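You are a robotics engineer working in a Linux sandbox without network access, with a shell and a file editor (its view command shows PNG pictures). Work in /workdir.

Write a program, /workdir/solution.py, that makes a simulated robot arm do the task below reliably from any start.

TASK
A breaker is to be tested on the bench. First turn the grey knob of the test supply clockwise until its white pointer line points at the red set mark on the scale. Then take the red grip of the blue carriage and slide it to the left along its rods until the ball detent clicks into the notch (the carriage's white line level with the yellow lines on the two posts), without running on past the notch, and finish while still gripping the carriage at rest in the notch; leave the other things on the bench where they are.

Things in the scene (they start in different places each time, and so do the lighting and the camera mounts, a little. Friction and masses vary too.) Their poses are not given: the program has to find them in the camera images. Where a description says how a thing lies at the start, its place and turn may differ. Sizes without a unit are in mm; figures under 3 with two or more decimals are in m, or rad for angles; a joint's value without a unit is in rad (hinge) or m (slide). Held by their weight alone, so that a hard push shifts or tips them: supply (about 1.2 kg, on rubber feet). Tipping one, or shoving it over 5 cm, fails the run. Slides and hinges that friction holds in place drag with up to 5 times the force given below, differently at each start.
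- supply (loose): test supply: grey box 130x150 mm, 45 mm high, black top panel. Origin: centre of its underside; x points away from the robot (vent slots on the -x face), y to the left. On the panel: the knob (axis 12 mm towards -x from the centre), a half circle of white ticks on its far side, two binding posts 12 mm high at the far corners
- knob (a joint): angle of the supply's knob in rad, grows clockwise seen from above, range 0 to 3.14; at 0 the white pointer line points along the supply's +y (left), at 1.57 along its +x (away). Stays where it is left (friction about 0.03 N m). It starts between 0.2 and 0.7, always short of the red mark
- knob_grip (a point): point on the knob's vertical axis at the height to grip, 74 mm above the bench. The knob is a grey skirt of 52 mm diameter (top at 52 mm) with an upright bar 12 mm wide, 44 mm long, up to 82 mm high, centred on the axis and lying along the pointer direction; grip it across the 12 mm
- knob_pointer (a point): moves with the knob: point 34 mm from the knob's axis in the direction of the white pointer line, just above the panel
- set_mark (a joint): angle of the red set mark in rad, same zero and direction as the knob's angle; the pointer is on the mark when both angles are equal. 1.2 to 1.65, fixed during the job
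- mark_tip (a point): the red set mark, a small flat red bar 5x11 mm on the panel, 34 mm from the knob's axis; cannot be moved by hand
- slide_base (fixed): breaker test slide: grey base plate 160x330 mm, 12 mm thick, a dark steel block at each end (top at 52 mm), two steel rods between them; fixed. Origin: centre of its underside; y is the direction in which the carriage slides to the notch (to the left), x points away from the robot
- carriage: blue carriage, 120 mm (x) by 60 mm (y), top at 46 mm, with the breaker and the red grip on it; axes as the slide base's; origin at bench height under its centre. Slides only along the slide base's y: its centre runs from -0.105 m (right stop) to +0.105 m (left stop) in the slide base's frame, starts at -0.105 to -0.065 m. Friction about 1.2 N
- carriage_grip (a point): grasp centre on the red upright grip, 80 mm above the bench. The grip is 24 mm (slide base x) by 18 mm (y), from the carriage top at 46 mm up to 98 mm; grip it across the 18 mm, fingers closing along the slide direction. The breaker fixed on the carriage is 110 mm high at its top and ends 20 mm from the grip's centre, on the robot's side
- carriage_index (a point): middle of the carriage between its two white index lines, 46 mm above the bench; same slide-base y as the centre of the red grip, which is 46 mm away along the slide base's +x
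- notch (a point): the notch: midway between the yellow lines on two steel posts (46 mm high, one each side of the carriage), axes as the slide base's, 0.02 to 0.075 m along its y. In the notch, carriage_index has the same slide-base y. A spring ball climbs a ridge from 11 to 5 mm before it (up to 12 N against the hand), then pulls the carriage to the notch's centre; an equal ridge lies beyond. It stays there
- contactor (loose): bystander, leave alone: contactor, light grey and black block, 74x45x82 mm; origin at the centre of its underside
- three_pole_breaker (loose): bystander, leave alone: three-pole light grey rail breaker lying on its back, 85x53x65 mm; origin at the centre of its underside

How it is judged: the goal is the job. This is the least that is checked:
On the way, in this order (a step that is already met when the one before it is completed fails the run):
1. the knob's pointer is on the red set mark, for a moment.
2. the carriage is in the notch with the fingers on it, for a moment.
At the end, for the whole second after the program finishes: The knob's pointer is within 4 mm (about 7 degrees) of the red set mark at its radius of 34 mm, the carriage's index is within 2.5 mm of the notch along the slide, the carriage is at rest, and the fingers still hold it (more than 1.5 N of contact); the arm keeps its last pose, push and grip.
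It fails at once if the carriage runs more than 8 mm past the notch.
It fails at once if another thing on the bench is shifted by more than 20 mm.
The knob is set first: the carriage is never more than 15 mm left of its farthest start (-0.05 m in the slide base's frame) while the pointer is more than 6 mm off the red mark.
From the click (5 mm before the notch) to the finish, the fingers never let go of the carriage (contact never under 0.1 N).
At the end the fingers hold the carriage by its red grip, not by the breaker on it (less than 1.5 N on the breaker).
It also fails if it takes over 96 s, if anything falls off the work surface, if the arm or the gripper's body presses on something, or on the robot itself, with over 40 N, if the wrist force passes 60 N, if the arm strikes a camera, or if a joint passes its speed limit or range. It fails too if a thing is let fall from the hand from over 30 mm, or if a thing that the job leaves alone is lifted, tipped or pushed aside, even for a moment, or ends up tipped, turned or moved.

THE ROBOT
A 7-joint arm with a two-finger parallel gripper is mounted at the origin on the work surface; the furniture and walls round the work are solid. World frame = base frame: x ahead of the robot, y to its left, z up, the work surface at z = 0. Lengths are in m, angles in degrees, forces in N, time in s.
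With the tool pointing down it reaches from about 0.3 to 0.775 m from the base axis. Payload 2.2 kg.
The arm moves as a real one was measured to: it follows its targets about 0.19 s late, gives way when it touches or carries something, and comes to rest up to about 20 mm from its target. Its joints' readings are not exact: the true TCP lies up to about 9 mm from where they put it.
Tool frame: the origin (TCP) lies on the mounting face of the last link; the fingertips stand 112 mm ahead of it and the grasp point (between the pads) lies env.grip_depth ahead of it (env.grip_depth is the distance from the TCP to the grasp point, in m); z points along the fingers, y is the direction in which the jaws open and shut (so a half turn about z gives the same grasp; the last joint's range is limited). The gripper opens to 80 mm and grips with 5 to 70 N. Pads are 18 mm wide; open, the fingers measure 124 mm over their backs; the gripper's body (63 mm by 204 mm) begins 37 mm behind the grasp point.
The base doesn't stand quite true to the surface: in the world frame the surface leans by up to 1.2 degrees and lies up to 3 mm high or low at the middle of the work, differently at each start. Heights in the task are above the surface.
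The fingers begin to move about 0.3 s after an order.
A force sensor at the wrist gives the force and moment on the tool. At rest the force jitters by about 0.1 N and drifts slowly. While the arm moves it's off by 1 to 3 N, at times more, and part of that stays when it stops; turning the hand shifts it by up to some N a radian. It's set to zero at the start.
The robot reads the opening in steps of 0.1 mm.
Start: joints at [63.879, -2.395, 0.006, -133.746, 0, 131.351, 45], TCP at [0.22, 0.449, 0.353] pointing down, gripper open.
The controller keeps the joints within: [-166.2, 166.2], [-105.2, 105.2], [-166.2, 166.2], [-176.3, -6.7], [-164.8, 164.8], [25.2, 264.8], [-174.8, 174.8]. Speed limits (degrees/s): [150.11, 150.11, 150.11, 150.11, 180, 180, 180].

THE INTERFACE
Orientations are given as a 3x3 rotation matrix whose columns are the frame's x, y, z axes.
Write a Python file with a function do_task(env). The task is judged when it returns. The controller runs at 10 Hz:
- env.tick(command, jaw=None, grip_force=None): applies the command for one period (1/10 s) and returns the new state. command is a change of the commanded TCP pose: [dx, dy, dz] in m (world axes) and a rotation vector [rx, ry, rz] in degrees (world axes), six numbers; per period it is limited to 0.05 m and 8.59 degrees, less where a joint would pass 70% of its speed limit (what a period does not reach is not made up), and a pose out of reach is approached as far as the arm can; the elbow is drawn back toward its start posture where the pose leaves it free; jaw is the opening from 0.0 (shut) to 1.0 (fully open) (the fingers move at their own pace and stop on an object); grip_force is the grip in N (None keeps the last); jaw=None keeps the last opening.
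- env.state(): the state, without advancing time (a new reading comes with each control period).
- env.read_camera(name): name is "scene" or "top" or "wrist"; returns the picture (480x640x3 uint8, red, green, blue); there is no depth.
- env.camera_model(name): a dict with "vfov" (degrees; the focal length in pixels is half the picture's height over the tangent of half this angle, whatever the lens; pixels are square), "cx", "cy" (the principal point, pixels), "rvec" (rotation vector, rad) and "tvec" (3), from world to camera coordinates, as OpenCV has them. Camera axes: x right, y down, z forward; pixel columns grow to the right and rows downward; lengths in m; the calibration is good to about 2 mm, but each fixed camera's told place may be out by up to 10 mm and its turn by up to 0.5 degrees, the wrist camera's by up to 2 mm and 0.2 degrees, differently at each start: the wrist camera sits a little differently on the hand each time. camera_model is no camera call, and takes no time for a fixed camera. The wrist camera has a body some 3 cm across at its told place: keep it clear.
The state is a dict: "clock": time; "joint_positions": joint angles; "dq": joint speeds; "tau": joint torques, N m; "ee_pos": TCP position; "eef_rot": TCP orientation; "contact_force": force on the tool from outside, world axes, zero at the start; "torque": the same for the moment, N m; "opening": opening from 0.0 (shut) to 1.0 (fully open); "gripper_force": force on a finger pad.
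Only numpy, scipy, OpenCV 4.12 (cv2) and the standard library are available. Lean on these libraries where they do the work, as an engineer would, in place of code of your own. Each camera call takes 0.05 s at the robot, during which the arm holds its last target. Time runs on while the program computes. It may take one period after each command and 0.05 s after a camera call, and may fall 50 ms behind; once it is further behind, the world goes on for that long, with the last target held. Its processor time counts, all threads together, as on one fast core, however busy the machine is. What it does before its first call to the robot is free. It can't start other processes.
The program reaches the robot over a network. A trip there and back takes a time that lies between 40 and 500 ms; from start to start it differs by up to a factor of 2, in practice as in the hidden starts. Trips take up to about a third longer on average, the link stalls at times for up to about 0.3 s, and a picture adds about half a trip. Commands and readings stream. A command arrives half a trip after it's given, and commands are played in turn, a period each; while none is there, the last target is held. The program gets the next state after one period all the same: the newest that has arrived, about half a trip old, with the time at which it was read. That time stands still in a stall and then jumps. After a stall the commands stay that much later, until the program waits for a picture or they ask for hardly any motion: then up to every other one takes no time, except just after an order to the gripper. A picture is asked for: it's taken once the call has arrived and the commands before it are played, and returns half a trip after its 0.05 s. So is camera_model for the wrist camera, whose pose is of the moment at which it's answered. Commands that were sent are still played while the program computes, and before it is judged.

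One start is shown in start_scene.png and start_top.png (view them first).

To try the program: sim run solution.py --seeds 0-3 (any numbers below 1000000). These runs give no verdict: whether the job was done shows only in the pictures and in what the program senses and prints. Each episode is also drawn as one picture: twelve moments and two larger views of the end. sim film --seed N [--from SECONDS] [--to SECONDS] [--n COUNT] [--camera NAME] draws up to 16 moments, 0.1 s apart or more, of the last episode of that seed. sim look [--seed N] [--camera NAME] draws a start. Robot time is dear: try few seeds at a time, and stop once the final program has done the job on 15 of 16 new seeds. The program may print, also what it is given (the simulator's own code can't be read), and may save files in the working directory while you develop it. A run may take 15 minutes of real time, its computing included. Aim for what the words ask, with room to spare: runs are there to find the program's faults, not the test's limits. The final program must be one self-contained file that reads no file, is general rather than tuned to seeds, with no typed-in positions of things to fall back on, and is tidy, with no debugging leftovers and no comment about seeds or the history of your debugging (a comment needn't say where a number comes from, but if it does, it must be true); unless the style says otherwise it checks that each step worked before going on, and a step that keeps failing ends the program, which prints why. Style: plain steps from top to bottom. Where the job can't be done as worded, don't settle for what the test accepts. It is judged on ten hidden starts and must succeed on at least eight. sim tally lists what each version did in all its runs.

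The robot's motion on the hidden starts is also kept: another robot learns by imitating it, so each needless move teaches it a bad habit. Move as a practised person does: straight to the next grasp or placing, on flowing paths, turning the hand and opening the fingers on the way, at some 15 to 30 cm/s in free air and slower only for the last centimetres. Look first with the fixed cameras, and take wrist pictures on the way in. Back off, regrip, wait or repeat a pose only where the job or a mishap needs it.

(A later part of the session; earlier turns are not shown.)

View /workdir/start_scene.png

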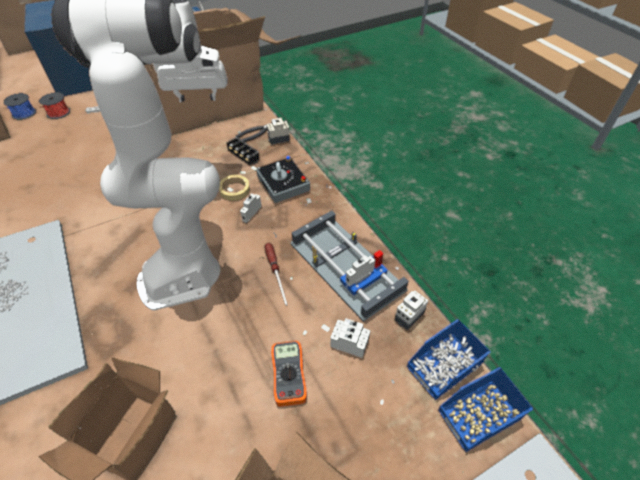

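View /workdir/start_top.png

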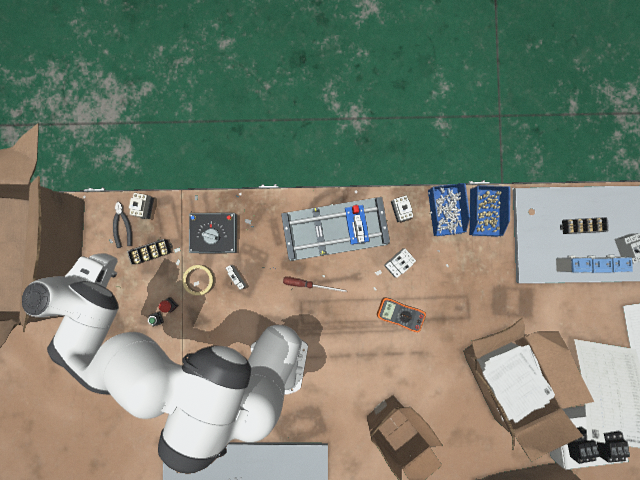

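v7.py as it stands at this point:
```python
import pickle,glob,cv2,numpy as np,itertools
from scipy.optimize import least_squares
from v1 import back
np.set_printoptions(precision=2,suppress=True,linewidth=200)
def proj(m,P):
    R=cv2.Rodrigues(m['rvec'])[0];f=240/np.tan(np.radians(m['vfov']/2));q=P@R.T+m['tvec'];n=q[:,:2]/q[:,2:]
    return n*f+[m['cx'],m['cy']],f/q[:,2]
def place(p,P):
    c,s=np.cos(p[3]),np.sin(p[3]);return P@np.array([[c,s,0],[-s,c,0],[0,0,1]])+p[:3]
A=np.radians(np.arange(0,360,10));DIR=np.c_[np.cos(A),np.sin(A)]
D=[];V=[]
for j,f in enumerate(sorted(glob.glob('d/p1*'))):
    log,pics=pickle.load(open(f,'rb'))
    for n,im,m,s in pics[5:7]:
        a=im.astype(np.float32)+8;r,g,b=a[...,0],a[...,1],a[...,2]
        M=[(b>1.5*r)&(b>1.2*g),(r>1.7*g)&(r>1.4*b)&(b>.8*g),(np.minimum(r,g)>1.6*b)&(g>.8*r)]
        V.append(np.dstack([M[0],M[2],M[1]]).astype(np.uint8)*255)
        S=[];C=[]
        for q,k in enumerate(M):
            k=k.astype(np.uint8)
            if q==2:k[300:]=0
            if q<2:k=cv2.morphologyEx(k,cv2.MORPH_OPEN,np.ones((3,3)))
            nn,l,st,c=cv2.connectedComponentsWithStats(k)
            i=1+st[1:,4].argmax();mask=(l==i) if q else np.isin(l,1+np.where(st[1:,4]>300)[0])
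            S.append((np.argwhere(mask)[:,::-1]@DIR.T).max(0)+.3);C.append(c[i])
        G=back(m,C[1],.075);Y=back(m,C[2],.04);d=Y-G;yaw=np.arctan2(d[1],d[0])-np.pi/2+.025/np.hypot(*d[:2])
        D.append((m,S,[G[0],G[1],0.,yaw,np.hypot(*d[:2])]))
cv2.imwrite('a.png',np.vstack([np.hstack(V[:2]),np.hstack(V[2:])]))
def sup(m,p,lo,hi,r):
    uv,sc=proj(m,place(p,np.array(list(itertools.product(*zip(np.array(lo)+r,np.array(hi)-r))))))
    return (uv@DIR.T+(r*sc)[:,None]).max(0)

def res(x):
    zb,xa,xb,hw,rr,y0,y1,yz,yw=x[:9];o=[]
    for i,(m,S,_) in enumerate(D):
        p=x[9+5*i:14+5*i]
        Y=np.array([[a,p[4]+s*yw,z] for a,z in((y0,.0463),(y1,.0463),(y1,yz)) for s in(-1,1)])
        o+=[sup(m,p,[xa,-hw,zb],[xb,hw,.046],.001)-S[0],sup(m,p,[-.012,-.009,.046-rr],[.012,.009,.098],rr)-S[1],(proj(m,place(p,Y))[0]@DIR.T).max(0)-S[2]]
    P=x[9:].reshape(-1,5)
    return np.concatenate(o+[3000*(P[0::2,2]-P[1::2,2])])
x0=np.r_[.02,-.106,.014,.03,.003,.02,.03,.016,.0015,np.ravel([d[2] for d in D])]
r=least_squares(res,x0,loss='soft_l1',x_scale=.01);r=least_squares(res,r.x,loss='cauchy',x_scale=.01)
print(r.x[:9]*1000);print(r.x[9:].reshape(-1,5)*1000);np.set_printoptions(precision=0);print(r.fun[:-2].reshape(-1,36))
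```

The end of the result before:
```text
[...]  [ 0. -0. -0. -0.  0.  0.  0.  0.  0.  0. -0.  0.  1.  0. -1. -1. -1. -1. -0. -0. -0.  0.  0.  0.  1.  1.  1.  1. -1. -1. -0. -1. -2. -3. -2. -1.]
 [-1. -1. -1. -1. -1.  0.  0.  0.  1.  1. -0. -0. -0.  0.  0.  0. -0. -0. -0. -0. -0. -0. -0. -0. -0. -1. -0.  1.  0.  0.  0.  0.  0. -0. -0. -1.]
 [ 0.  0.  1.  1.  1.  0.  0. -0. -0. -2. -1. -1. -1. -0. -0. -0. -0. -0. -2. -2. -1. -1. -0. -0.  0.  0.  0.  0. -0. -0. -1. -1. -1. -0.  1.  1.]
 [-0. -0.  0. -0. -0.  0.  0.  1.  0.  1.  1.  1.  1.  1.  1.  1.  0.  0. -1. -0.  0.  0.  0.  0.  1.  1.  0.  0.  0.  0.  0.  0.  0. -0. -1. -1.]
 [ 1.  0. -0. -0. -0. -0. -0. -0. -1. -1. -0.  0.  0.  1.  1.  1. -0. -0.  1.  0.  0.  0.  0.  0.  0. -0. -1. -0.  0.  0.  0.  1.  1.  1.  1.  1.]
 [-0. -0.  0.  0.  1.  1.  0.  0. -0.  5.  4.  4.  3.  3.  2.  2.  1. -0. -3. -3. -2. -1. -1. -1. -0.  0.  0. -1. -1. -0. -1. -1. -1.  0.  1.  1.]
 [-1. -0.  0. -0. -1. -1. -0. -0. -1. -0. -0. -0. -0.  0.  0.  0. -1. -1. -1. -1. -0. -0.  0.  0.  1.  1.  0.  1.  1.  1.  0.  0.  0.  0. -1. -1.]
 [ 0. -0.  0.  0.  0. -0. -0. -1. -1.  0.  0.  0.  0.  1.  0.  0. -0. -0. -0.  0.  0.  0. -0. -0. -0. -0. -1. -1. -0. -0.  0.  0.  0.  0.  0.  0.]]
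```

```bash
cd /workdir; sed -i 's/o+=\[sup(m,p,\[xa,-hw,zb\],\[xb,hw,.046\],.001)-S\[0\]/o+=[(sup(m,p,[xa,-hw,zb],[xb,hw,.046],.001)-S[0])*((A<.2)|(A>1.8))*((i<3)|(A>3)|(A<.2))/' v7.py; python3 v7.py
```

```text
[  22.84 -110.45   14.67   30.86    3.23   21.39   30.19   22.84   -1.93]
[[ 403.46 -345.81  -13.39 -211.08  151.49]
 [ 403.44 -345.89  -11.07 -210.69  151.39]
 [ 454.13 -171.08   -7.78  117.6   101.79]
 [ 454.24 -170.56   -4.88  114.43  101.27]]
[[ 1.  1. -0.  0.  0.  0.  0.  0.  0.  0. -0. -0. -1. -1. -1. -1. -1. -1. -1. -0.  0.  0.  1.  1.  1.  1.  1.  1.  1.  1.  1. -0. -1. -1. -0.  0.]
 [ 0.  0. -0.  0.  1.  1.  1.  1.  1.  1.  1.  1.  1.  1. -0. -1. -0.  0.  1. -0. -0.  0.  1.  1.  1.  1.  0.  0. -1. -1. -1. -1. -2. -2. -2. -0.]
 [-0. -0. -0. -0. -0. -0. -0.  0.  0.  0. -1. -0.  0.  0.  0.  0.  0. -0. -0. -0. -0. -0. -0. -0. -0. -0. -0.  1.  0.  0.  0.  0.  0.  0.  0.  0.]
 [ 2.  2.  0.  0.  0.  0.  0.  0.  0.  0. -0. -1.  0.  2.  3.  4.  5.  6.  7.  1. -1. -1. -1. -1. -0.  0.  1.  1.  1.  1.  1. -0. -1. -0.  0.  1.]
 [ 0. -0. -0. -0.  0.  0. -0. -0.  0. -0. -1.  0.  0. -0. -1. -2. -1. -1. -0. -1. -1.  0.  0.  0.  0.  1.  1.  0. -1. -1. -0. -1. -2. -3. -2. -1.]
 [-1. -1. -1. -1. -2. -0.  0.  0.  0.  1. -0. -0. -0.  0.  0.  0. -0. -0. -0. -0. -0. -0. -0. -0. -0. -1. -0.  1.  0.  0.  0.  0.  0. -0. -0. -1.]
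 [ 0.  1.  0.  0.  0.  0.  0.  0.  0.  0.  0.  2.  2.  1.  1.  1.  0. -1. -3. -2. -1. -1. -1. -0.  0.  0. -0.  0. -0. -0. -0. -1. -1.  0.  1.  1.]
 [-0. -0.  0. -0. -0. -0. -0. -0. -0.  0.  0.  0. -0.  0.  0.  0. -0.  0. -1. -1. -0. -0.  0.  0.  1.  1.  0.  0.  1.  0.  0.  0.  0.  0. -1. -1.]
 [ 1.  0. -0. -0.  0.  0. -0. -0. -1. -0. -0.  0.  0.  1.  1.  1. -0. -0.  1.  0.  0.  0. -0. -0. -0. -0. -1. -0. -0.  0.  0.  0.  0.  0.  1.  1.]
 [ 0.  1.  0.  0.  0.  0.  0.  0.  0.  0.  0.  0.  0.  0.  0.  0.  0.  0. -2. -2. -2. -1. -1. -0. -0.  0.  0. -1. -0. -0. -0. -1. -1.  0.  1.  1.]
 [-1. -0.  0. -0. -0. -0.  0. -0. -0.  0.  0.  0.  0.  1.  1.  1. -0. -1. -1. -1.  0.  0.  0.  0.  1.  1.  0.  1.  1.  1.  0.  0.  0.  0. -1. -1.]
 [ 0. -0.  0.  0.  0. -0. -0. -1. -1. -0.  0.  0.  0.  0.  0.  0. -0. -0.  0.  0.  0.  0. -0.  0. -0. -0. -1. -1. -0. -0.  0.  0.  1.  0.  0.  0.]]
```

```bash
cd /workdir; python3 - <<'E'
s=open('v7.py').read()
s=s.replace("zb,xa,xb,hw,rr,y0,y1,yz,yw=x[:9];","zb,bb,rb,gx,rr,y0,y1,yz,yw=x[:9];xa,xb,hw=-.106,.014,.03;").replace("-S[0])*","-S[0]+bb*1000)*").replace("[-.012,-.009,.046-rr],[.012,.009,.098],rr)-S[1]","[gx-.012,-.009,.046-rr],[gx+.012,.009,.098],rr)-S[1]+rb*1000").replace(".02,-.106,.014,.03,",".02,0.0001,0.0001,0.0001,")
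open('v8.py','w').write(s)
E
python3 v8.py
```

```text
[24.55 -0.48 -1.43 -0.06  3.89 20.15 28.64 23.64 -1.86]
[[ 406.79 -343.8    -4.96 -211.66  145.57]
 [ 406.53 -344.05   -4.9  -211.31  146.1 ]
 [ 457.9  -169.57    0.73  118.69   97.68]
 [ 457.64 -169.34    0.91  115.14   97.88]]
[[ 1.  1. -0.  0.  0.  0.  0.  0.  0.  0. -0. -2. -2. -2. -2. -2. -1. -1. -1.  0.  1.  1.  1.  1.  1.  1.  1.  1.  0.  0.  0. -1. -1. -1. -0.  0.]
 [-0.  0. -0.  1.  1.  1.  1.  1.  2.  2.  1.  1.  1.  0. -1. -2. -1. -1.  0. -0. -0. -0.  1.  1.  1.  1.  0.  0. -1. -1. -1. -1. -3. -3. -2. -1.]
 [ 0. -0. -0. -0. -0. -0.  0.  0.  0.  0. -1. -0.  0.  0.  0.  0.  0.  0. -0. -0. -0. -0. -0. -0. -0. -0. -0.  1.  0.  0.  0.  0.  0.  0.  0.  0.]
 [ 1.  1.  0.  0.  0.  0.  0.  0.  0.  0. -0. -4. -2. -0.  1.  3.  4.  6.  7.  1. -1. -1. -1. -0. -0.  0.  1.  1.  0.  0.  0. -0. -1. -0.  0.  1.]
 [-0. -0.  0. -0.  0.  0.  0.  0.  1.  0. -0.  0.  0. -0. -1. -2. -2. -1. -1. -1. -0.  0.  1.  1.  1.  1.  1.  1. -0. -0. -0. -1. -2. -3. -2. -1.]
 [-1. -1. -1. -1. -2. -0.  0.  0.  0.  1. -0. -0. -0.  0.  0. -0. -0. -0. -0. -0. -0. -0. -0. -0. -0. -1. -0.  1.  0.  0.  0.  0. -0. -0. -0. -1.]
 [ 1.  1.  0.  0.  0.  0.  0.  0.  0.  0.  0.  1.  1.  1.  0.  0.  0. -0. -2. -1. -1. -1. -0. -0.  0.  0. -0.  0.  0. -0. -0. -0. -0.  0.  1.  1.]
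 [-1. -0. -0. -0. -0. -0. -0.  0.  0.  1.  0.  0. -0. -0.  0.  0. -1. -0. -1. -1. -0.  0.  0.  1.  1.  1.  1.  1.  1.  0.  0. -0. -0. -1. -1. -2.]
 [ 1.  0. -0. -0.  0.  0. -0. -0. -0. -0. -0.  0.  1.  1.  1.  1. -0. -0.  1.  0.  0.  0. -0. -0. -0. -0. -1. -0.  0.  0.  0.  0.  0.  1.  1.  1.]
 [ 0.  0.  0.  0.  0.  0.  0.  0.  0.  0.  0.  0.  0.  0.  0.  0.  0.  0. -2. -2. -1. -1. -1. -0. -0.  0. -0. -1. -0. -0. -0. -0. -1.  0.  1.  1.]
 [-1. -0.  0. -0. -1. -0.  0.  0.  0.  0.  0.  0. -0.  0.  0.  0. -1. -1. -1. -1.  0.  0.  1.  1.  1.  2.  1.  2.  2.  1.  0. -0. -0. -0. -1. -1.]
 [ 0. -0.  0.  0. -0. -0. -0. -1. -1. -0.  0.  0.  0.  0.  0.  0. -0. -1. -0.  0.  0.  0. -0.  0. -0. -0. -1. -1. -0. -0.  0.  0.  0.  0.  0.  0.]]
```

```bash
cd /workdir; cat > solution.py <<'E'
"""Set the test supply's knob to the red mark, then slide the carriage into its notch.

A pose is (x, y, z, yaw) in m and rad. The hand always points down, and its pose is that
of the grasp point. A thing's pose has its z at the bench under it.
"""
import itertools

import cv2
import numpy as np
from scipy.ndimage import map_coordinates
from scipy.optimize import least_squares
from scipy.spatial import cKDTree

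PERIOD = 0.1
JAW_OPEN = 0.55
JAW_SPAN = 0.080

# The supply, about the knob's axis.
PANEL_Z = 0.0455
POST_Z, POST_X, POST_SPACING = 0.055, 0.062, 0.119
MARK_RADIUS = 0.034
BAR_WIDTH = 0.012
KNOB_GRASP_Z = 0.074
TICK_ANGLES = np.radians(np.arange(-90, 91, 15))
TICK_RADII = np.where(np.arange(13) % 3 == 0, 0.0443, 0.0423)
TICKS = np.c_[TICK_RADII * np.cos(TICK_ANGLES), TICK_RADII * np.sin(TICK_ANGLES),
              np.full(13, PANEL_Z)]

# The slide, about the centre of the red grip.
GRIP_WIDTH = 0.018
GRIP_GRASP = (0.001, 0.0, 0.086)  # high and outward, to keep clear of the breaker
GRIP_ROUNDING = 0.004
GRIP_CORE = np.array(list(itertools.product((-0.008, 0.008), (-0.005, 0.005), (0.046, 0.094))))
CARRIAGE = np.array(list(itertools.product((-0.106, 0.014), (-0.030, 0.030), (0.0245, 0.046))))
YELLOW_LINE = np.array([(x, y, z) for x, z in ((0.020, 0.0463), (0.0286, 0.0463), (0.0286, 0.0236))
                        for y in (-0.0018, 0.0018)])


class Failure(Exception):
    """A step did not work, and the job cannot go on."""


# ---------------------------------------------------------------- geometry

def wrap(angle):
    return (angle + np.pi) % (2 * np.pi) - np.pi


def heading(vector):
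    return np.arctan2(vector[1], vector[0])


def axes(yaw):
    c, s = np.cos(yaw), np.sin(yaw)
    return np.array([[c, -s, 0], [s, c, 0], [0, 0, 1]])


def to_world(pose, points):
    return np.asarray(points) @ axes(pose[3]).T + pose[:3]


def to_local(pose, points):
    return (np.asarray(points) - pose[:3]) @ axes(pose[3])


def shifted(pose, offset):
    return np.r_[to_world(pose, offset), pose[3]]


class View:
    """A picture with the pinhole camera that took it."""

    def __init__(self, image, model, rotation=None, centre=None):
        self.rgb = image.astype(np.float32) + 8  # keeps colour ratios calm in the dark
        self.focal = image.shape[0] / 2 / np.tan(np.radians(model["vfov"]) / 2)
        self.principal = np.array([model["cx"], model["cy"]])
        self.rotation, self.centre = camera_pose(model) if rotation is None else (rotation, centre)

    def project(self, points):
        local = (points - self.centre) @ self.rotation
        return local[..., :2] / local[..., 2:] * self.focal + self.principal

    def pixels_per_metre(self, points):
        return self.focal / ((points - self.centre) @ self.rotation[:, 2])

    def on_plane(self, pixels, z):
        flat = (np.asarray(pixels) - self.principal) / self.focal
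        rays = np.concatenate([flat, np.ones_like(flat[..., :1])], -1) @ self.rotation.T
        return self.centre + rays * (z - self.centre[2]) / rays[..., 2:]

    def sample(self, channel, points):
        pixels = self.project(points)
        return map_coordinates(channel, [pixels[..., 1], pixels[..., 0]], order=1, mode="nearest")

    def whiteness(self):
        """Logarithmic, so that a contrast is the same in light and in shadow."""
        return np.log(self.rgb.min(axis=2))

    def colour(self, name):
        r, g, b = np.moveaxis(self.rgb, 2, 0)
        if name == "red":
            return (r > 1.7 * g) & (r > 1.4 * b) & (b > 0.75 * g)
        if name == "blue":
            return (b > 1.5 * r) & (b > 1.2 * g)
        return (np.minimum(r, g) > 1.6 * b) & (g > 0.8 * r)

    def blobs(self, mask, z, least, most):
        """Centres, on the plane at height z, of the patches of least to most mm^2."""
        _, _, stats, centres = cv2.connectedComponentsWithStats(mask.astype(np.uint8))
        points = self.on_plane(centres[1:], z)
        areas = stats[1:, cv2.CC_STAT_AREA] * (1000 / self.pixels_per_metre(points)) ** 2
        return points[(areas >= least) & (areas <= most)]


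def camera_pose(model):
    rotation = cv2.Rodrigues(np.asarray(model["rvec"], float))[0].T
    return rotation, -rotation @ np.asarray(model["tvec"], float)


# ---------------------------------------------------------------- overview from the top camera

def locate_supply(view):
    """Rough pose of the knob's axis: a red and a blue binding post on a dark panel."""
    reds = view.blobs(view.colour("red"), POST_Z, 15, 350)
    blues = view.blobs(view.colour("blue"), POST_Z, 15, 350)
    brightness = np.log(view.rgb.max(axis=2))
    turn = np.linspace(0, 2 * np.pi, 24, endpoint=False)
    ring = np.c_[np.cos(turn), np.sin(turn), np.zeros(24)]
    best, best_contrast = None, 0.25
    for red, blue in itertools.product(reds, blues):
        if abs(np.linalg.norm(blue - red) - POST_SPACING) > 0.012:
            continue
        posts = np.r_[(red + blue)[:2] / 2, 0, wrap(heading(blue - red) - np.pi / 2)]
        pose = shifted(posts, (-POST_X, 0, 0))
        if abs(pose[3]) > np.pi / 2:
            continue
        panel = view.sample(brightness, to_world(pose, 0.035 * ring + (0, 0, PANEL_Z)))
        knob = view.sample(brightness, to_world(pose, 0.017 * ring + (0, 0, POST_Z)))
        contrast = np.median(knob) - np.percentile(panel, 60)
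        if contrast > best_contrast:
            best, best_contrast = pose, contrast
    return best


def locate_carriage(view):
    """Rough pose of the grip: a red patch at the far end of a blue 120 x 60 mm block."""
    blue = view.on_plane(np.argwhere(view.colour("blue"))[:, ::-1], 0.046)
    best, best_area = None, 0.002
    for grip in view.blobs(view.colour("red"), 0.090, 200, 1200):
        near = blue[np.linalg.norm((blue - grip)[:, :2], axis=1) < 0.13]
        yaws = np.radians(np.arange(-45, 46, 3))
        for yaw in yaws:
            pose = np.r_[grip[:2], 0, yaw]
            x, y, _ = np.abs(to_local(pose, near) - (-0.046, 0, 0)).T
            inside = (x < 0.063) & (y < 0.033)
            around = (x < 0.075) & (y < 0.045) & ~inside
            area = (inside.sum() - around.sum()) / view.pixels_per_metre(grip) ** 2
            if area > best_area:
                best, best_area = pose, area
    return best


# ---------------------------------------------------------------- close views from the wrist

def measure_dial(view, guess, reach):
    """Pose of the knob's axis and heading of the red mark, with the axis within reach of guess."""
    z = guess[2] + PANEL_Z
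    peaks = cv2.morphologyEx(view.whiteness(), cv2.MORPH_TOPHAT, np.ones((17, 17), np.uint8))
    spots = view.blobs(peaks > 0.55, z, 3, 35)
    if len(spots) < 6:
        return None

    # Lay the scale of ticks over the white spots, coarsely, then fit it with its height.
    steps = np.arange(-reach, reach + 1e-6, 0.002)
    shifts = np.array([(x, y, 0) for x in steps for y in steps])
    tree = cKDTree(spots[:, :2])
    trials = []
    for turn, scale in itertools.product(np.radians((-6, -3, 0, 3, 6)), (0.96, 1.0, 1.04)):
        ticks = to_world(guess + (0, 0, 0, turn), TICKS * scale) + shifts[:, None]
        misses = np.minimum(tree.query(ticks[..., :2], distance_upper_bound=0.003)[0], 0.003).sum(1)
        trials.append((misses.min(), guess + np.r_[shifts[misses.argmin()], turn]))
    pose = min(trials, key=lambda trial: trial[0])[1]
    distance, nearest = tree.query(to_world(pose, TICKS)[:, :2])
    seen = distance < 0.0035
    if seen.sum() < 6:
        return None
    pixels = view.project(spots[nearest[seen]])
    fit = least_squares(lambda p: (view.project(to_world(p, TICKS[seen])) - pixels).ravel(),
                        pose, loss="soft_l1", x_scale=0.01)
    pose = fit.x
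    if np.median(np.abs(fit.fun)) > 1.0:
        return None

    marks = view.blobs(view.colour("red"), pose[2] + PANEL_Z, 20, 110) - pose[:3]
    marks = marks[np.abs(np.hypot(marks[:, 0], marks[:, 1]) - MARK_RADIUS) < 0.004]
    return (pose, heading(marks[0])) if len(marks) == 1 else None


def measure_pointer(view, dial):
    """Heading of the white line that runs over the bar, down its end and out on the skirt."""
    line = np.vstack([np.linspace((0.0228, 0, 0.0523), (0.0252, 0, 0.0523), 8),
                      np.linspace((0.0222, 0, 0.055), (0.0222, 0, 0.079), 12),
                      np.linspace((0.020, 0, 0.0823), (0.006, 0, 0.0823), 8)])
    # The bench's lean shifts the top of the bar sideways a little.
    leans = np.linspace(-0.04, 0.04, 5)[:, None, None] * np.outer(line[:, 2] - PANEL_Z, (0, 1, 0))
    across = np.array([(0, y, 0) for y in (-0.0026, -0.0007, 0.0007, 0.0026)])
    probes = line + leans + across[:, None, None]
    yaws = dial[3] + np.radians(np.arange(-25, 100, 0.5))
    left, mid_left, mid_right, right = np.moveaxis(view.sample(
        view.whiteness(), np.array([to_world(np.r_[dial[:3], yaw], probes) for yaw in yaws])), 1, 0)
    contrast = np.minimum(mid_left - left, mid_right - right).clip(-0.1, 0.4).mean(-1).max(-1)
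    if contrast.max() < 0.06:
        return None
    return yaws[contrast > 0.85 * contrast.max()].mean()


def look_at_knob(view, guess, reach):
    """(pose of the knob's axis, heading of the pointer, heading of the mark), or None."""
    found = measure_dial(view, guess, reach)
    if found is None:
        return None
    dial, mark = found
    pointer = measure_pointer(view, dial)
    return None if pointer is None else (dial, pointer, mark)


def patch_pixels(view, colour, z, accept, least):
    """Pixels of the patches of a colour whose centres, on the plane at z, are accepted."""
    _, labels, stats, centres = cv2.connectedComponentsWithStats(view.colour(colour).astype(np.uint8))
    chosen = [i for i in np.flatnonzero(stats[:, cv2.CC_STAT_AREA] >= least)
              if i > 0 and accept(view.on_plane(centres[i], z))]
    return np.argwhere(np.isin(labels, chosen))[:, ::-1]


def look_at_slide(view, guess, reach):
    """(pose of the grip, distance left to the notch), or None.

    The outlines of the carriage, its grip and the far post's yellow line are compared with
    the model's by how far each extends in 36 directions of the picture.
    """
    def within(pose, low, high):
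        return lambda p: np.all((low < to_local(pose, p)[:2]) & (to_local(pose, p)[:2] < high))

    red = patch_pixels(view, "red", guess[2] + 0.075, within(guess, -reach, reach), 1000)
    if len(red) == 0:
        return None
    pose = np.r_[view.on_plane(red.mean(0), guess[2] + 0.072)[:2], guess[2:]]
    blue = patch_pixels(view, "blue", pose[2] + 0.046, within(pose, (-0.12, -0.05), (0.03, 0.05)), 300)
    yellow = patch_pixels(view, "yellow", pose[2] + 0.040, within(pose, (0.0, -0.03), (0.05, 0.21)), 60)
    if len(blue) == 0 or len(yellow) == 0:
        return None
    gap = to_local(pose, view.on_plane(yellow.mean(0), pose[2] + 0.040))[1]

    angles = np.arange(0, 360, 10)
    directions = np.c_[np.cos(np.radians(angles)), np.sin(np.radians(angles))]
    extents, usable = [], []
    for pixels in (blue, red, yellow):
        hull = cv2.convexHull(pixels.astype(np.int32))[:, 0]
        along = hull @ directions.T
        u, v = hull[along.argmax(0)].T
        extents.append(along.max(0))
        usable.append((u > 1) & (u < 638) & (v > 1) & (v < 400))  # the fingers begin lower down
    usable[0] &= (angles < 20) | (angles > 100)  # the breaker hides the near right corner
    extents, usable = np.concatenate(extents), np.concatenate(usable)

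    def misfit(p):
        core = to_world(p, GRIP_CORE)
        rounding = GRIP_ROUNDING * view.pixels_per_metre(core)[:, None] - 1.0
        model = [view.project(to_world(p, CARRIAGE)) @ directions.T - 0.7,
                 view.project(core) @ directions.T + rounding,
                 view.project(to_world(p, YELLOW_LINE + (0, p[4], 0))) @ directions.T - 0.3]
        return (np.concatenate([part.max(0) for part in model]) - extents)[usable]

    fit = least_squares(misfit, np.r_[pose, gap], loss="soft_l1", x_scale=0.01)
    fit = least_squares(misfit, fit.x, loss="cauchy", x_scale=0.01)
    if usable.sum() < 50 or np.median(np.abs(fit.fun)) > 1.5:
        return None
    return fit.x[:4], fit.x[4]


# ---------------------------------------------------------------- the arm

class Arm:
    def __init__(self, env):
        self.env = env
        self.lens = env.camera_model("wrist")
        self.state = env.state()
        self.target = self.pose()
        rotation, centre = camera_pose(self.lens)
        tool = self.state["eef_rot"]
        self.mount = tool.T @ rotation, tool.T @ (centre - self.state["ee_pos"])

    def pose(self):
        tool = self.state["eef_rot"]
        return np.r_[self.state["ee_pos"] + self.env.grip_depth * tool[:, 2], heading(tool[:, 0])]

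    def error(self, goal):
        error = goal - self.pose()
        error[3] = wrap(error[3])
        return error

    def opening(self):
        return self.state["opening"] * JAW_SPAN

    def step(self, target=None, jaw=None, force=None):
        change = np.zeros(4) if target is None else target - self.target
        self.target = self.target + change
        self.state = self.env.tick([*change[:3], 0, 0, np.degrees(change[3])], jaw=jaw, grip_force=force)
        if np.linalg.norm(self.state["contact_force"]) > 40:
            raise Failure("the hand is pushing on something too hard")

    def glide(self, goal, speed=0.2, rise=0.0, drop=0.0, jaw=None):
        """Move the target to goal on a smooth curve that can leave upward and arrive downward."""
        start, up = self.target, np.array([0, 0, 1, 0])
        t = np.linspace(0, 1, 60)[:, None]
        path = ((1 - t) ** 3 * start + 3 * (1 - t) ** 2 * t * (start + rise * up)
                + 3 * (1 - t) * t ** 2 * (goal + drop * up) + t ** 3 * goal)
        # A radian of turn takes as long as 0.2 m of travel.
        lengths = np.r_[0, np.linalg.norm(np.diff(path, axis=0) * (1, 1, 1, 0.2), axis=1).cumsum()]
        count = int(np.ceil(lengths[-1] / speed / PERIOD)) + 2
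        for done in (1 - np.cos(np.pi * np.arange(1, count + 1) / count)) / 2:
            self.step(np.array([np.interp(done * lengths[-1], lengths, c) for c in path.T]), jaw)

    def reach(self, goal, **how):
        """Glide to goal, allowing for the distance by which the arm now rests off its target."""
        self.glide(self.target + self.error(goal), **how)

    def settle(self):
        """Wait for the arm to catch up with its target."""
        for waited in range(20):
            self.step()
            if waited >= 3 and np.abs(self.state["dq"]).max() < 1.5:
                return

    def look(self):
        image = self.env.read_camera("wrist")
        self.state = self.env.state()
        tool = self.state["eef_rot"]
        return View(image, self.lens, tool @ self.mount[0], self.state["ee_pos"] + tool @ self.mount[1])

    def measure(self, what, look, guess, reach):
        for _ in range(3):
            found = look(self.look(), guess, reach)
            if found is not None:
                return found
        raise Failure(f"the wrist camera cannot make out the {what}")

    def grasp(self, what, goal, width, force, drop):
        """Come down on goal and close the fingers on a thing of the given width."""
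        self.reach(goal, speed=0.15, drop=drop)
        self.settle()
        print(what, 'arrive', self.error(goal) * 1000)
        for _ in range(3):
            if np.abs(self.error(goal)[:3]).max() < 0.004:
                break
            self.reach(goal)
            self.settle()
            print(what, 'trim', self.error(goal) * 1000)
        self.step(jaw=0.0, force=force)
        for _ in range(25):
            self.step()
            if self.state["gripper_force"] > 0.6 * force:
                break
        print(what, 'closed', self.error(goal) * 1000, self.opening(), self.state["contact_force"])
        self.check_hold(what, width)

    def check_hold(self, what, width):
        if abs(self.opening() - width) > 0.004 or self.state["gripper_force"] < 3:
            raise Failure(f"the fingers do not hold the {what} (open {self.opening() * 1000:.1f} mm)")

    def release(self, width):
        self.step(jaw=JAW_OPEN)
        for _ in range(20):
            self.step()
            if self.opening() > width + 0.002:
                return
        raise Failure("the fingers do not open")


# ---------------------------------------------------------------- the job

def survey(env):
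    """Rough poses of the knob and of the carriage's grip."""
    for _ in range(3):
        view = View(env.read_camera("top"), env.camera_model("top"))
        supply, carriage = locate_supply(view), locate_carriage(view)
        if supply is not None and carriage is not None:
            return supply, carriage
    raise Failure(f"the top camera cannot find the {'supply' if supply is None else 'carriage'}")


def set_knob(arm, supply):
    """Turn the pointer onto the mark and let go. Returns the measured pose of the knob's axis."""
    middle_start = supply[3] + np.pi / 2 - 0.45
    arm.glide(np.r_[supply[:2], 0.165, middle_start], drop=0.03, jaw=JAW_OPEN)
    arm.settle()
    dial, pointer, mark = arm.measure("knob", look_at_knob, supply, 0.04)
    print('dial', (dial - supply) * 1000, np.degrees([pointer, mark]))
    arm.grasp("knob", np.r_[dial[:2], dial[2] + KNOB_GRASP_Z, pointer], BAR_WIDTH, 30, drop=0.04)

    # The fingers have squared the bar to the hand, so the pointer now lies along the hand's x.
    turn = wrap(mark - arm.pose()[3]) - np.radians(1.5)
    for _ in range(4):
        arm.glide(arm.target + (0, 0, 0, turn))
        arm.settle()
        now, pointer, mark = arm.measure("knob", look_at_knob, dial, 0.01)
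        turn = wrap(mark - pointer)
        print('turned', (now - dial) * 1000, np.degrees([pointer, mark, arm.pose()[3], arm.target[3]]), arm.state["contact_force"])
        if abs(turn) < np.radians(2.5):
            arm.release(BAR_WIDTH)
            return dial
    raise Failure(f"the pointer stays {np.degrees(turn):.1f} degrees off the mark")


def take_carriage(arm, carriage):
    """Grip the carriage. Returns its pose and its distance from the notch."""
    arm.glide(shifted(carriage, (-0.015, 0.06, 0.20)), rise=0.15, drop=0.02)
    arm.settle()
    grip, gap = arm.measure("slide", look_at_slide, carriage, 0.05)
    print('slide', (grip - carriage) * 1000, gap)
    arm.grasp("red grip", shifted(grip, GRIP_GRASP), GRIP_WIDTH, 50, drop=0.09)
    return grip, gap


def slide_to_notch(arm, grip, gap):
    along = np.r_[axes(grip[3])[:, 1], 0]
    start = arm.pose()
    arm.glide(arm.target + along * (gap - 0.02), speed=0.1)
    arm.settle()
    grip, gap = arm.measure("slide", look_at_slide, grip + along * ((arm.pose() - start) @ along), 0.03)
    print('gap', gap, (arm.pose() - start) @ along, grip)
    notch = arm.pose() + along * gap
    for _ in range(50):
        arm.step(arm.target + along * 0.001)
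        left = (notch - arm.pose()) @ along
        print(f"{arm.state['clock']:.2f} cmd {(arm.target - notch) @ along * 1000:.1f} at {-left * 1000:.1f} F {arm.state['contact_force'] @ along[:3]:.1f}", arm.state['contact_force'].round(1), arm.state['gripper_force'])
        if left < 0.004:
            break
    arm.glide(arm.target + along * ((notch - arm.target) @ along))
    arm.settle()
    print('end', (arm.pose() - notch) @ along, arm.state['contact_force'])
    print(arm.measure("slide", look_at_slide, grip + along * gap, 0.03))


def do_task(env):
    try:
        arm = Arm(env)
        supply, carriage = survey(env)
        set_knob(arm, supply)
        grip, gap = take_carriage(arm, carriage)
        slide_to_notch(arm, grip, gap)
    except Failure as failure:
        print(f"Stopped: {failure}.")
E
cat > t0.py <<'E'
import pickle,glob,time,numpy as np
from solution import *
np.set_printoptions(precision=1,suppress=True)
for f in sorted(glob.glob('d/p0*')):
    o=pickle.load(open(f,'rb'));t=time.time();v=View(*o['top']);print(locate_supply(v)*1000,locate_carriage(v)*1000,time.time()-t)
for f in sorted(glob.glob('d/p1*')):
    log,pics=pickle.load(open(f,'rb'));v=View(*pics[0][1:3]);s,c=locate_supply(v),locate_carriage(v);print(s*1000,c*1000)
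    for p in pics[1:4]:
        t=time.time();r=look_at_knob(View(*p[1:3]),s,.04);print(r and (r[0]*1000,np.degrees(r[1:])),time.time()-t)
    for p in pics[5:7]:
        t=time.time();r=look_at_slide(View(*p[1:3]),c,.05);print(r and (r[0]*1000,r[1]*1000),time.time()-t)
E
python3 t0.py
cat > hook.py <<'E'

_do=do_task
def do_task(env):
    import pickle,time
    np.set_printoptions(precision=1,suppress=True,linewidth=160)
    L=[]
    class W:
        grip_depth=env.grip_depth
        def tick(s,c,jaw=None,grip_force=None):
            r=env.tick(c,jaw=jaw,grip_force=grip_force);L.append(('t',list(c),jaw,r));return r
        def state(s):return env.state()
        def camera_model(s,n):
            r=env.camera_model(n);L.append(('m',n,r,env.state()));return r
        def read_camera(s,n):
            r=env.read_camera(n);L.append(('p',n,r,env.state()));return r
    try:_do(W())
    finally:
        tag=int(time.time()*1000);print('log',tag);pickle.dump(L,open(f'd/r_{tag}.pkl','wb'))
E
```

```text
[402.8 260.1   0.  337.6] [ 432.  -244.3    0.  -157.1] 0.02738046646118164
[ 392.2  190.3    0.  -662.6] [ 476.8 -314.7    0.    52.4] 0.02336573600769043
[ 409.1  238.2    0.  -251.5] [ 405.2 -319.7    0.  -157.1] 0.022963523864746094
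[426.6 241.1   0.   -2.9] [ 463.7 -160.6    0.   157.1] 0.019568204879760742
[362.6 239.3   0.  159.8] [ 454.3 -205.3    0.   157.1] 0.021689891815185547
[ 433.9  254.5    0.  -210.6] [ 467.5 -103.6    0.     0. ] 0.021271467208862305
[ 409.1  238.2    0.  -251.5] [ 405.2 -319.7    0.  -157.1]
(array([ 423.1,  222.9,    3.2, -290. ]), array([52.9, -6.4])) 0.09006142616271973
(array([ 422.8,  223.3,    1.7, -290. ]), array([53.1, -6.6])) 0.08854317665100098
(array([ 424. ,  222.2,    1.7, -292.2]), array([52.8, -6.5])) 0.08919382095336914
(array([ 405.4, -344.8,   -8.8, -215.5]), np.float64(148.45394489131874)) 0.017252445220947266
(array([ 405.6, -344.5,   -6.4, -215.3]), np.float64(147.55451018052855)) 0.02167987823486328
[426.6 241.1   0.   -2.9] [ 463.7 -160.6    0.   157.1]
(array([426.1, 233. ,  10. , -33.4]), array([53.6, -4.7])) 0.08535552024841309
(array([425.8, 233.4,   9.6, -30.5]), array([53.8, -4.4])) 0.08486533164978027
(array([425.2, 232. ,   9.2, -29.8]), array([53.8, -4.4])) 0.0847158432006836
(array([ 456.9, -170. ,   -1.2,  112.6]), np.float64(98.81174790693093)) 0.017533540725708008
(array([ 456.7, -169.7,   -0.3,  109.1]), np.float64(98.81378996193082)) 0.020110607147216797
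```

```bash
cd /workdir; sed -i 's/\[:, None\] - 1.0$/[:, None] - 1.6/' solution.py; cat solution.py hook.py > dev.py; sim run dev.py --seeds 0-1
cat > show.py <<'E'
import pickle,glob,cv2,sys,numpy as np
n=int(sys.argv[1]);rows=[]
for f in sorted(glob.glob('d/r_*'))[-n:]:
    L=[e[2] for e in pickle.load(open(f,'rb')) if e[0]=='p' and e[1]=='wrist'];print(f,len(L))
    L=(L+[L[0]*0]*6)[:5] if len(L)<=5 else L[:1]+L[-4:]
    rows.append(np.hstack([cv2.resize(i,None,fx=.62,fy=.62,interpolation=cv2.INTER_AREA) for i in L]))
cv2.imwrite('a.png',np.vstack(rows)[...,::-1])
E
python3 show.py 2
```

View /workdir/a.png

```text
seed 0: ran (28.41 s, 0.15 s of it while the program computed)
  peaks (forces smoothed over 0.04 s; joint_speed as a share of its limit): {'wrist_N': 14.06, 'joint_speed': 0.37}
  printed:
    dial [ -0.2  -8.   10.  -30.6] [53.6 -4.7]
    knob arrive [ -2.2   1.1   0.2 -28.7]
    knob closed [ -0.7  -1.2   0.4 -25.1] 0.011801242236024845 [-0.4 -1.6  1.7]
    turned [ 0.7 -1.4 -1.   5.9] [-6.3 -4.2 -6.  -7.3] [-2.2 -4.6  5.7]
    slide [ -6.6 -10.7  -0.2 -40.6] 0.09873980612655814
    red grip arrive [-2.2 -1.1  1.6  1.1]
    red grip closed [-2.3 -1.2  1.7 -7.2] 0.017639751552795034 [ 1.2 -0.1  0.1]
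    gap 0.032833386359908345 0.06833734031934846 [ 0.4 -0.1  0.   0.1]
    21.24 cmd -24.4 at -32.8 F -2.4 [-4.2 -2.9  4.7] 50.00542402267456
    21.34 cmd -23.4 at -32.8 F -2.5 [-4.  -3.   4.7] 50.00524699687958
    21.44 cmd -22.4 at -32.8 F -2.3 [-4.1 -2.8  4.9] 50.00567078590393
    21.53 cmd -21.4 at -32.8 F -2.4 [-4.2 -2.9  4.9] 50.00472128391266
    21.64 cmd -20.4 at -32.8 F -3.0 [-4.1 -3.5  4.6] 49.999385476112366
    21.74 cmd -19.4 at -32.7 F -3.4 [-4.1 -3.9  4.8] 49.99103307723999
    21.84 cmd -18.4 at -32.2 F -3.2 [-3.7 -3.7  5.1] 49.98866379261017
    21.94 cmd -17.4 at -31.4 F -3.0 [-4.  -3.5  5.3] 49.98926103115082
    22.04 cmd -16.4 at -30.3 F -3.2 [-4.4 -3.8  5.1] 49.98928427696228
    22.14 cmd -15.4 at -29.2 F -3.2 [-3.9 -3.7  4.9] 49.988951683044434
    22.24 cmd -14.4 at -28.1 F -3.2 [-4.6 -3.7  5. ] 49.98847782611847
    22.34 cmd -13.4 at -27.1 F -3.0 [-4.1 -3.5  4.8] 49.98750686645508
    22.44 cmd -12.4 at -26.1 F -3.0 [-4.4 -3.5  4.8] 49.98656630516052
    22.53 cmd -11.4 at -25.1 F -3.2 [-4.3 -3.7  4.9] 49.98590290546417
    22.64 cmd -10.4 at -24.1 F -3.4 [-4.8 -4.   5. ] 49.98501777648926
    22.74 cmd -9.4 at -23.1 F -3.4 [-4.5 -4.   5.3] 49.984413385391235
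    22.84 cmd -8.4 at -22.0 F -3.1 [-4.  -3.6  4.8] 49.98354613780975
    22.94 cmd -7.4 at -21.0 F -2.9 [-4.7 -3.4  5.3] 49.98304545879364
    23.04 cmd -6.4 at -20.0 F -3.5 [-4.5 -4.   5.2] 49.98215854167938
    23.13 cmd -5.4 at -19.1 F -3.4 [-4.4 -3.9  5.3] 49.9816632270813
    23.24 cmd -4.4 at -18.0 F -3.4 [-4.9 -4.   5.2] 49.980443716049194
    23.34 cmd -3.4 at -17.0 F -3.3 [-4.4 -3.8  5. ] 49.98009502887726
    23.44 cmd -2.4 at -16.0 F -2.8 [-4.9 -3.4  5. ] 49.979172348976135
    23.54 cmd -1.4 at -15.0 F -3.0 [-4.5 -3.5  5.2] 49.97880041599274
    23.64 cmd -0.4 at -13.9 F -3.3 [-4.9 -3.9  4.9] 49.97789919376373
    23.74 cmd 0.6 at -12.9 F -3.3 [-4.7 -3.9  5.1] 49.977253675460815
    23.84 cmd 1.6 at -12.0 F -4.8 [-4.4 -5.3  4.9] 49.97441053390503
    23.94 cmd 2.6 at -12.0 F -4.6 [-4.1 -5.1  5.1] 49.9640679359436
    24.04 cmd 3.6 at -11.9 F -5.0 [-4.5 -5.6  4.7] 49.95978355407715
    24.14 cmd 4.6 at -11.9 F -5.8 [-4.3 -6.3  4.8] 49.95544195175171
    24.24 cmd 5.6 at -11.8 F -6.5 [-3.9 -7.   4.6] 49.95155096054077
    24.34 cmd 6.6 at -11.7 F -7.2 [-4.1 -7.7  4.8] 49.94835376739502
    24.44 cmd 7.6 at -11.6 F -7.5 [-4.1 -8.   4.7] 49.946086406707764
    24.54 cmd 8.6 at -11.5 F -7.9 [-3.9 -8.4  4.6] 49.944414496421814
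    24.64 cmd 9.6 at -11.5 F -8.4 [-3.9 -8.9  4.5] 49.94343817234039
    24.74 cmd 10.6 at -11.4 F -9.2 [-4.1 -9.8  4.6] 49.94332194328308
    24.84 cmd 11.6 at -11.3 F -9.4 [-3.5 -9.9  4.8] 49.94384229183197
    24.94 cmd 12.6 at -11.3 F -10.1 [ -3.7 -10.6   4.2] 49.945440888404846
    25.04 cmd 13.6 at -11.3 F -10.9 [ -3.7 -11.4   4.4] 49.94761347770691
    25.13 cmd 14.6 at -11.2 F -11.2 [ -3.6 -11.7   4.3] 49.950220584869385
    25.24 cmd 15.6 at -11.0 F -12.0 [ -3.6 -12.5   4.6] 49.952911734580994
    25.34 cmd 16.6 at -10.8 F -12.1 [ -3.8 -12.7   4.3] 49.95728552341461
    25.43 cmd 17.6 at -10.8 F -12.7 [ -3.5 -13.2   4.4] 49.96130883693695
    25.54 cmd 18.6 at -10.7 F -13.4 [ -3.4 -13.9   4.3] 49.96693789958954
    25.64 cmd 19.6 at -10.0 F -11.2 [ -4.1 -11.7   4.9] 49.96719539165497
    25.74 cmd 20.6 at -7.4 F -8.7 [-4.8 -9.3  6.4] 49.9635511636734
    25.84 cmd 21.6 at -2.2 F -4.3 [-5.9 -5.   7.6] 49.96479570865631
    end 0.0067447442522668745 [-6.4  2.   6.8]
    (array([ 0.4, -0.1,  0. ,  0.2]), np.float64(-0.009413304456227232))
    log 1799214441799
seed 1: ran (29.25 s, 0.16 s of it while the program computed)
  peaks (forces smoothed over 0.04 s; joint_speed as a share of its limit): {'wrist_N': 14.87, 'joint_speed': 0.36}
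  printed:
    dial [ 14.2 -15.3   2.9 -34.4] [53.1 -6.6]
    knob arrive [1.1 0.5 0.3 1. ]
    knob closed [-0.   0.2 -0.2  4. ] 0.011677018633540372 [-1.8  3.3 -1.6]
    turned [ 0.9 -0.1 -2.2 -2.6] [-6.1 -6.5 -6.3 -7.5] [-4.2 -1.1  5.4]
    slide [  0.  -25.8  -5.3 -53.6] 0.14712874685393415
    red grip arrive [-0.2 -1.4  1.  -5.8]
    red grip closed [ -0.3  -1.3   1.2 -15.7] 0.017763975155279506 [-2.6  0.7 -1.1]
    gap 0.03121748787957677 0.11698671012110524 [ 0.4 -0.2 -0.  -0.2]
    22.07 cmd -22.3 at -31.2 F -1.1 [-8.8  0.8  4.3] 49.72826957702637
    22.17 cmd -21.3 at -31.2 F -1.3 [-8.9  0.6  4.3] 49.72819268703461
    22.26 cmd -20.3 at -31.2 F -1.0 [-8.9  0.9  4. ] 49.72811758518219
    22.36 cmd -19.3 at -31.2 F -1.6 [-9.   0.3  4.3] 49.726075530052185
    22.46 cmd -18.3 at -31.2 F -2.1 [-9.  -0.2  4.1] 49.71838295459747
    22.56 cmd -17.3 at -30.8 F -2.1 [-8.9 -0.2  4.5] 49.71399664878845
    22.66 cmd -16.3 at -30.0 F -2.2 [-9.3 -0.2  4.5] 49.71329748630524
    22.77 cmd -15.3 at -28.8 F -1.9 [-9.4  0.   4.5] 49.71301317214966
    22.86 cmd -14.3 at -27.8 F -1.5 [-9.   0.4  4.6] 49.71184730529785
    22.96 cmd -13.3 at -26.7 F -1.6 [-9.3  0.4  4.6] 49.709935784339905
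    23.07 cmd -12.3 at -25.6 F -1.4 [-9.3  0.5  4.1] 49.70699071884155
    23.16 cmd -11.3 at -24.7 F -2.1 [-9.2 -0.2  4.2] 49.70402419567108
    23.27 cmd -10.3 at -23.6 F -1.7 [-9.4  0.2  4.1] 49.700478315353394
    23.36 cmd -9.3 at -22.7 F -1.9 [-9.7  0.2  4.4] 49.69783008098602
    23.46 cmd -8.3 at -21.8 F -1.8 [-9.6  0.2  4.2] 49.695616364479065
    23.56 cmd -7.3 at -20.8 F -1.8 [-9.7  0.2  4.1] 49.693965911865234
    23.66 cmd -6.3 at -19.8 F -2.4 [-9.7 -0.4  4.2] 49.69228684902191
    23.76 cmd -5.3 at -18.8 F -1.9 [-9.5  0.1  4.4] 49.69117283821106
    23.86 cmd -4.3 at -17.8 F -1.9 [-9.8  0.2  4.2] 49.68989968299866
    23.96 cmd -3.3 at -16.8 F -1.7 [-9.3  0.3  3.9] 49.68886971473694
    24.06 cmd -2.3 at -15.8 F -1.8 [-9.7  0.2  3.9] 49.687474966049194
    24.17 cmd -1.3 at -14.6 F -1.7 [-9.9  0.3  4.3] 49.68606412410736
    24.26 cmd -0.3 at -13.7 F -1.9 [-9.6  0.1  4.5] 49.68483746051788
    24.37 cmd 0.7 at -12.6 F -2.6 [-9.6 -0.6  3.9] 49.68268632888794
    24.46 cmd 1.7 at -12.5 F -2.9 [-10.   -0.8   4. ] 49.65557098388672
    24.56 cmd 2.7 at -12.4 F -3.3 [-10.1  -1.3   3.9] 49.64055418968201
    24.66 cmd 3.7 at -12.4 F -4.0 [-10.1  -1.9   3.6] 49.62517440319061
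    24.77 cmd 4.7 at -12.3 F -4.2 [-10.   -2.2   4. ] 49.606953263282776
    24.87 cmd 5.7 at -12.2 F -5.0 [-10.4  -2.9   4. ] 49.59161460399628
    24.97 cmd 6.7 at -12.1 F -5.6 [-10.4  -3.5   3.8] 49.57562506198883
    25.06 cmd 7.7 at -12.1 F -6.0 [-10.7  -3.8   3.6] 49.56245005130768
    25.16 cmd 8.7 at -12.0 F -6.8 [-10.6  -4.7   3.6] 49.55061614513397
    25.26 cmd 9.7 at -11.9 F -7.2 [-10.7  -5.1   3.9] 49.53576922416687
    25.36 cmd 10.7 at -11.8 F -7.6 [-11.   -5.4   3.7] 49.52286243438721
    25.46 cmd 11.7 at -11.8 F -8.3 [-11.1  -6.2   3.7] 49.5107102394104
    25.56 cmd 12.7 at -11.7 F -8.8 [-11.   -6.7   3.6] 49.49866712093353
    25.66 cmd 13.7 at -11.7 F -9.4 [-11.4  -7.2   3.6] 49.48750019073486
    25.76 cmd 14.7 at -11.6 F -10.1 [-11.4  -7.8   3.7] 49.47700560092926
    25.86 cmd 15.7 at -11.6 F -10.4 [-11.5  -8.2   3.4] 49.467008113861084
    25.96 cmd 16.7 at -11.5 F -11.0 [-11.7  -8.7   3.4] 49.45770263671875
    26.06 cmd 17.7 at -11.5 F -11.5 [-11.3  -9.4   3.3] 49.44910526275635
    26.16 cmd 18.7 at -11.2 F -12.7 [-12.  -10.5   3.1] 49.44446682929993
    26.26 cmd 19.7 at -11.0 F -12.2 [-11.8 -10.    3.2] 49.43517208099365
    26.36 cmd 20.7 at -10.9 F -10.6 [-11.5  -8.3   3.7] 49.42710041999817
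    26.47 cmd 21.7 at -9.0 F -8.5 [-11.8  -6.1   3.8] 49.43323731422424
    26.56 cmd 22.7 at -5.0 F -5.4 [-11.9  -3.    4.1] 49.451274275779724
    26.67 cmd 23.7 at 1.5 F -5.7 [-10.9  -3.5   4.3] 49.52580392360687
    end 0.008710393374404981 [-3.1  4.2 -2.6]
    (array([ 0.4, -0.2, -0. , -0.2]), np.float64(-0.011628524763623796))
    log 1799214442959
seed 0 drawn, picture: /workdir/pics/film_10_0.png
seed 1 drawn, picture: /workdir/pics/film_10_1.png
2 run
d/r_1799214441799.pkl 5
d/r_1799214442959.pkl 5
```

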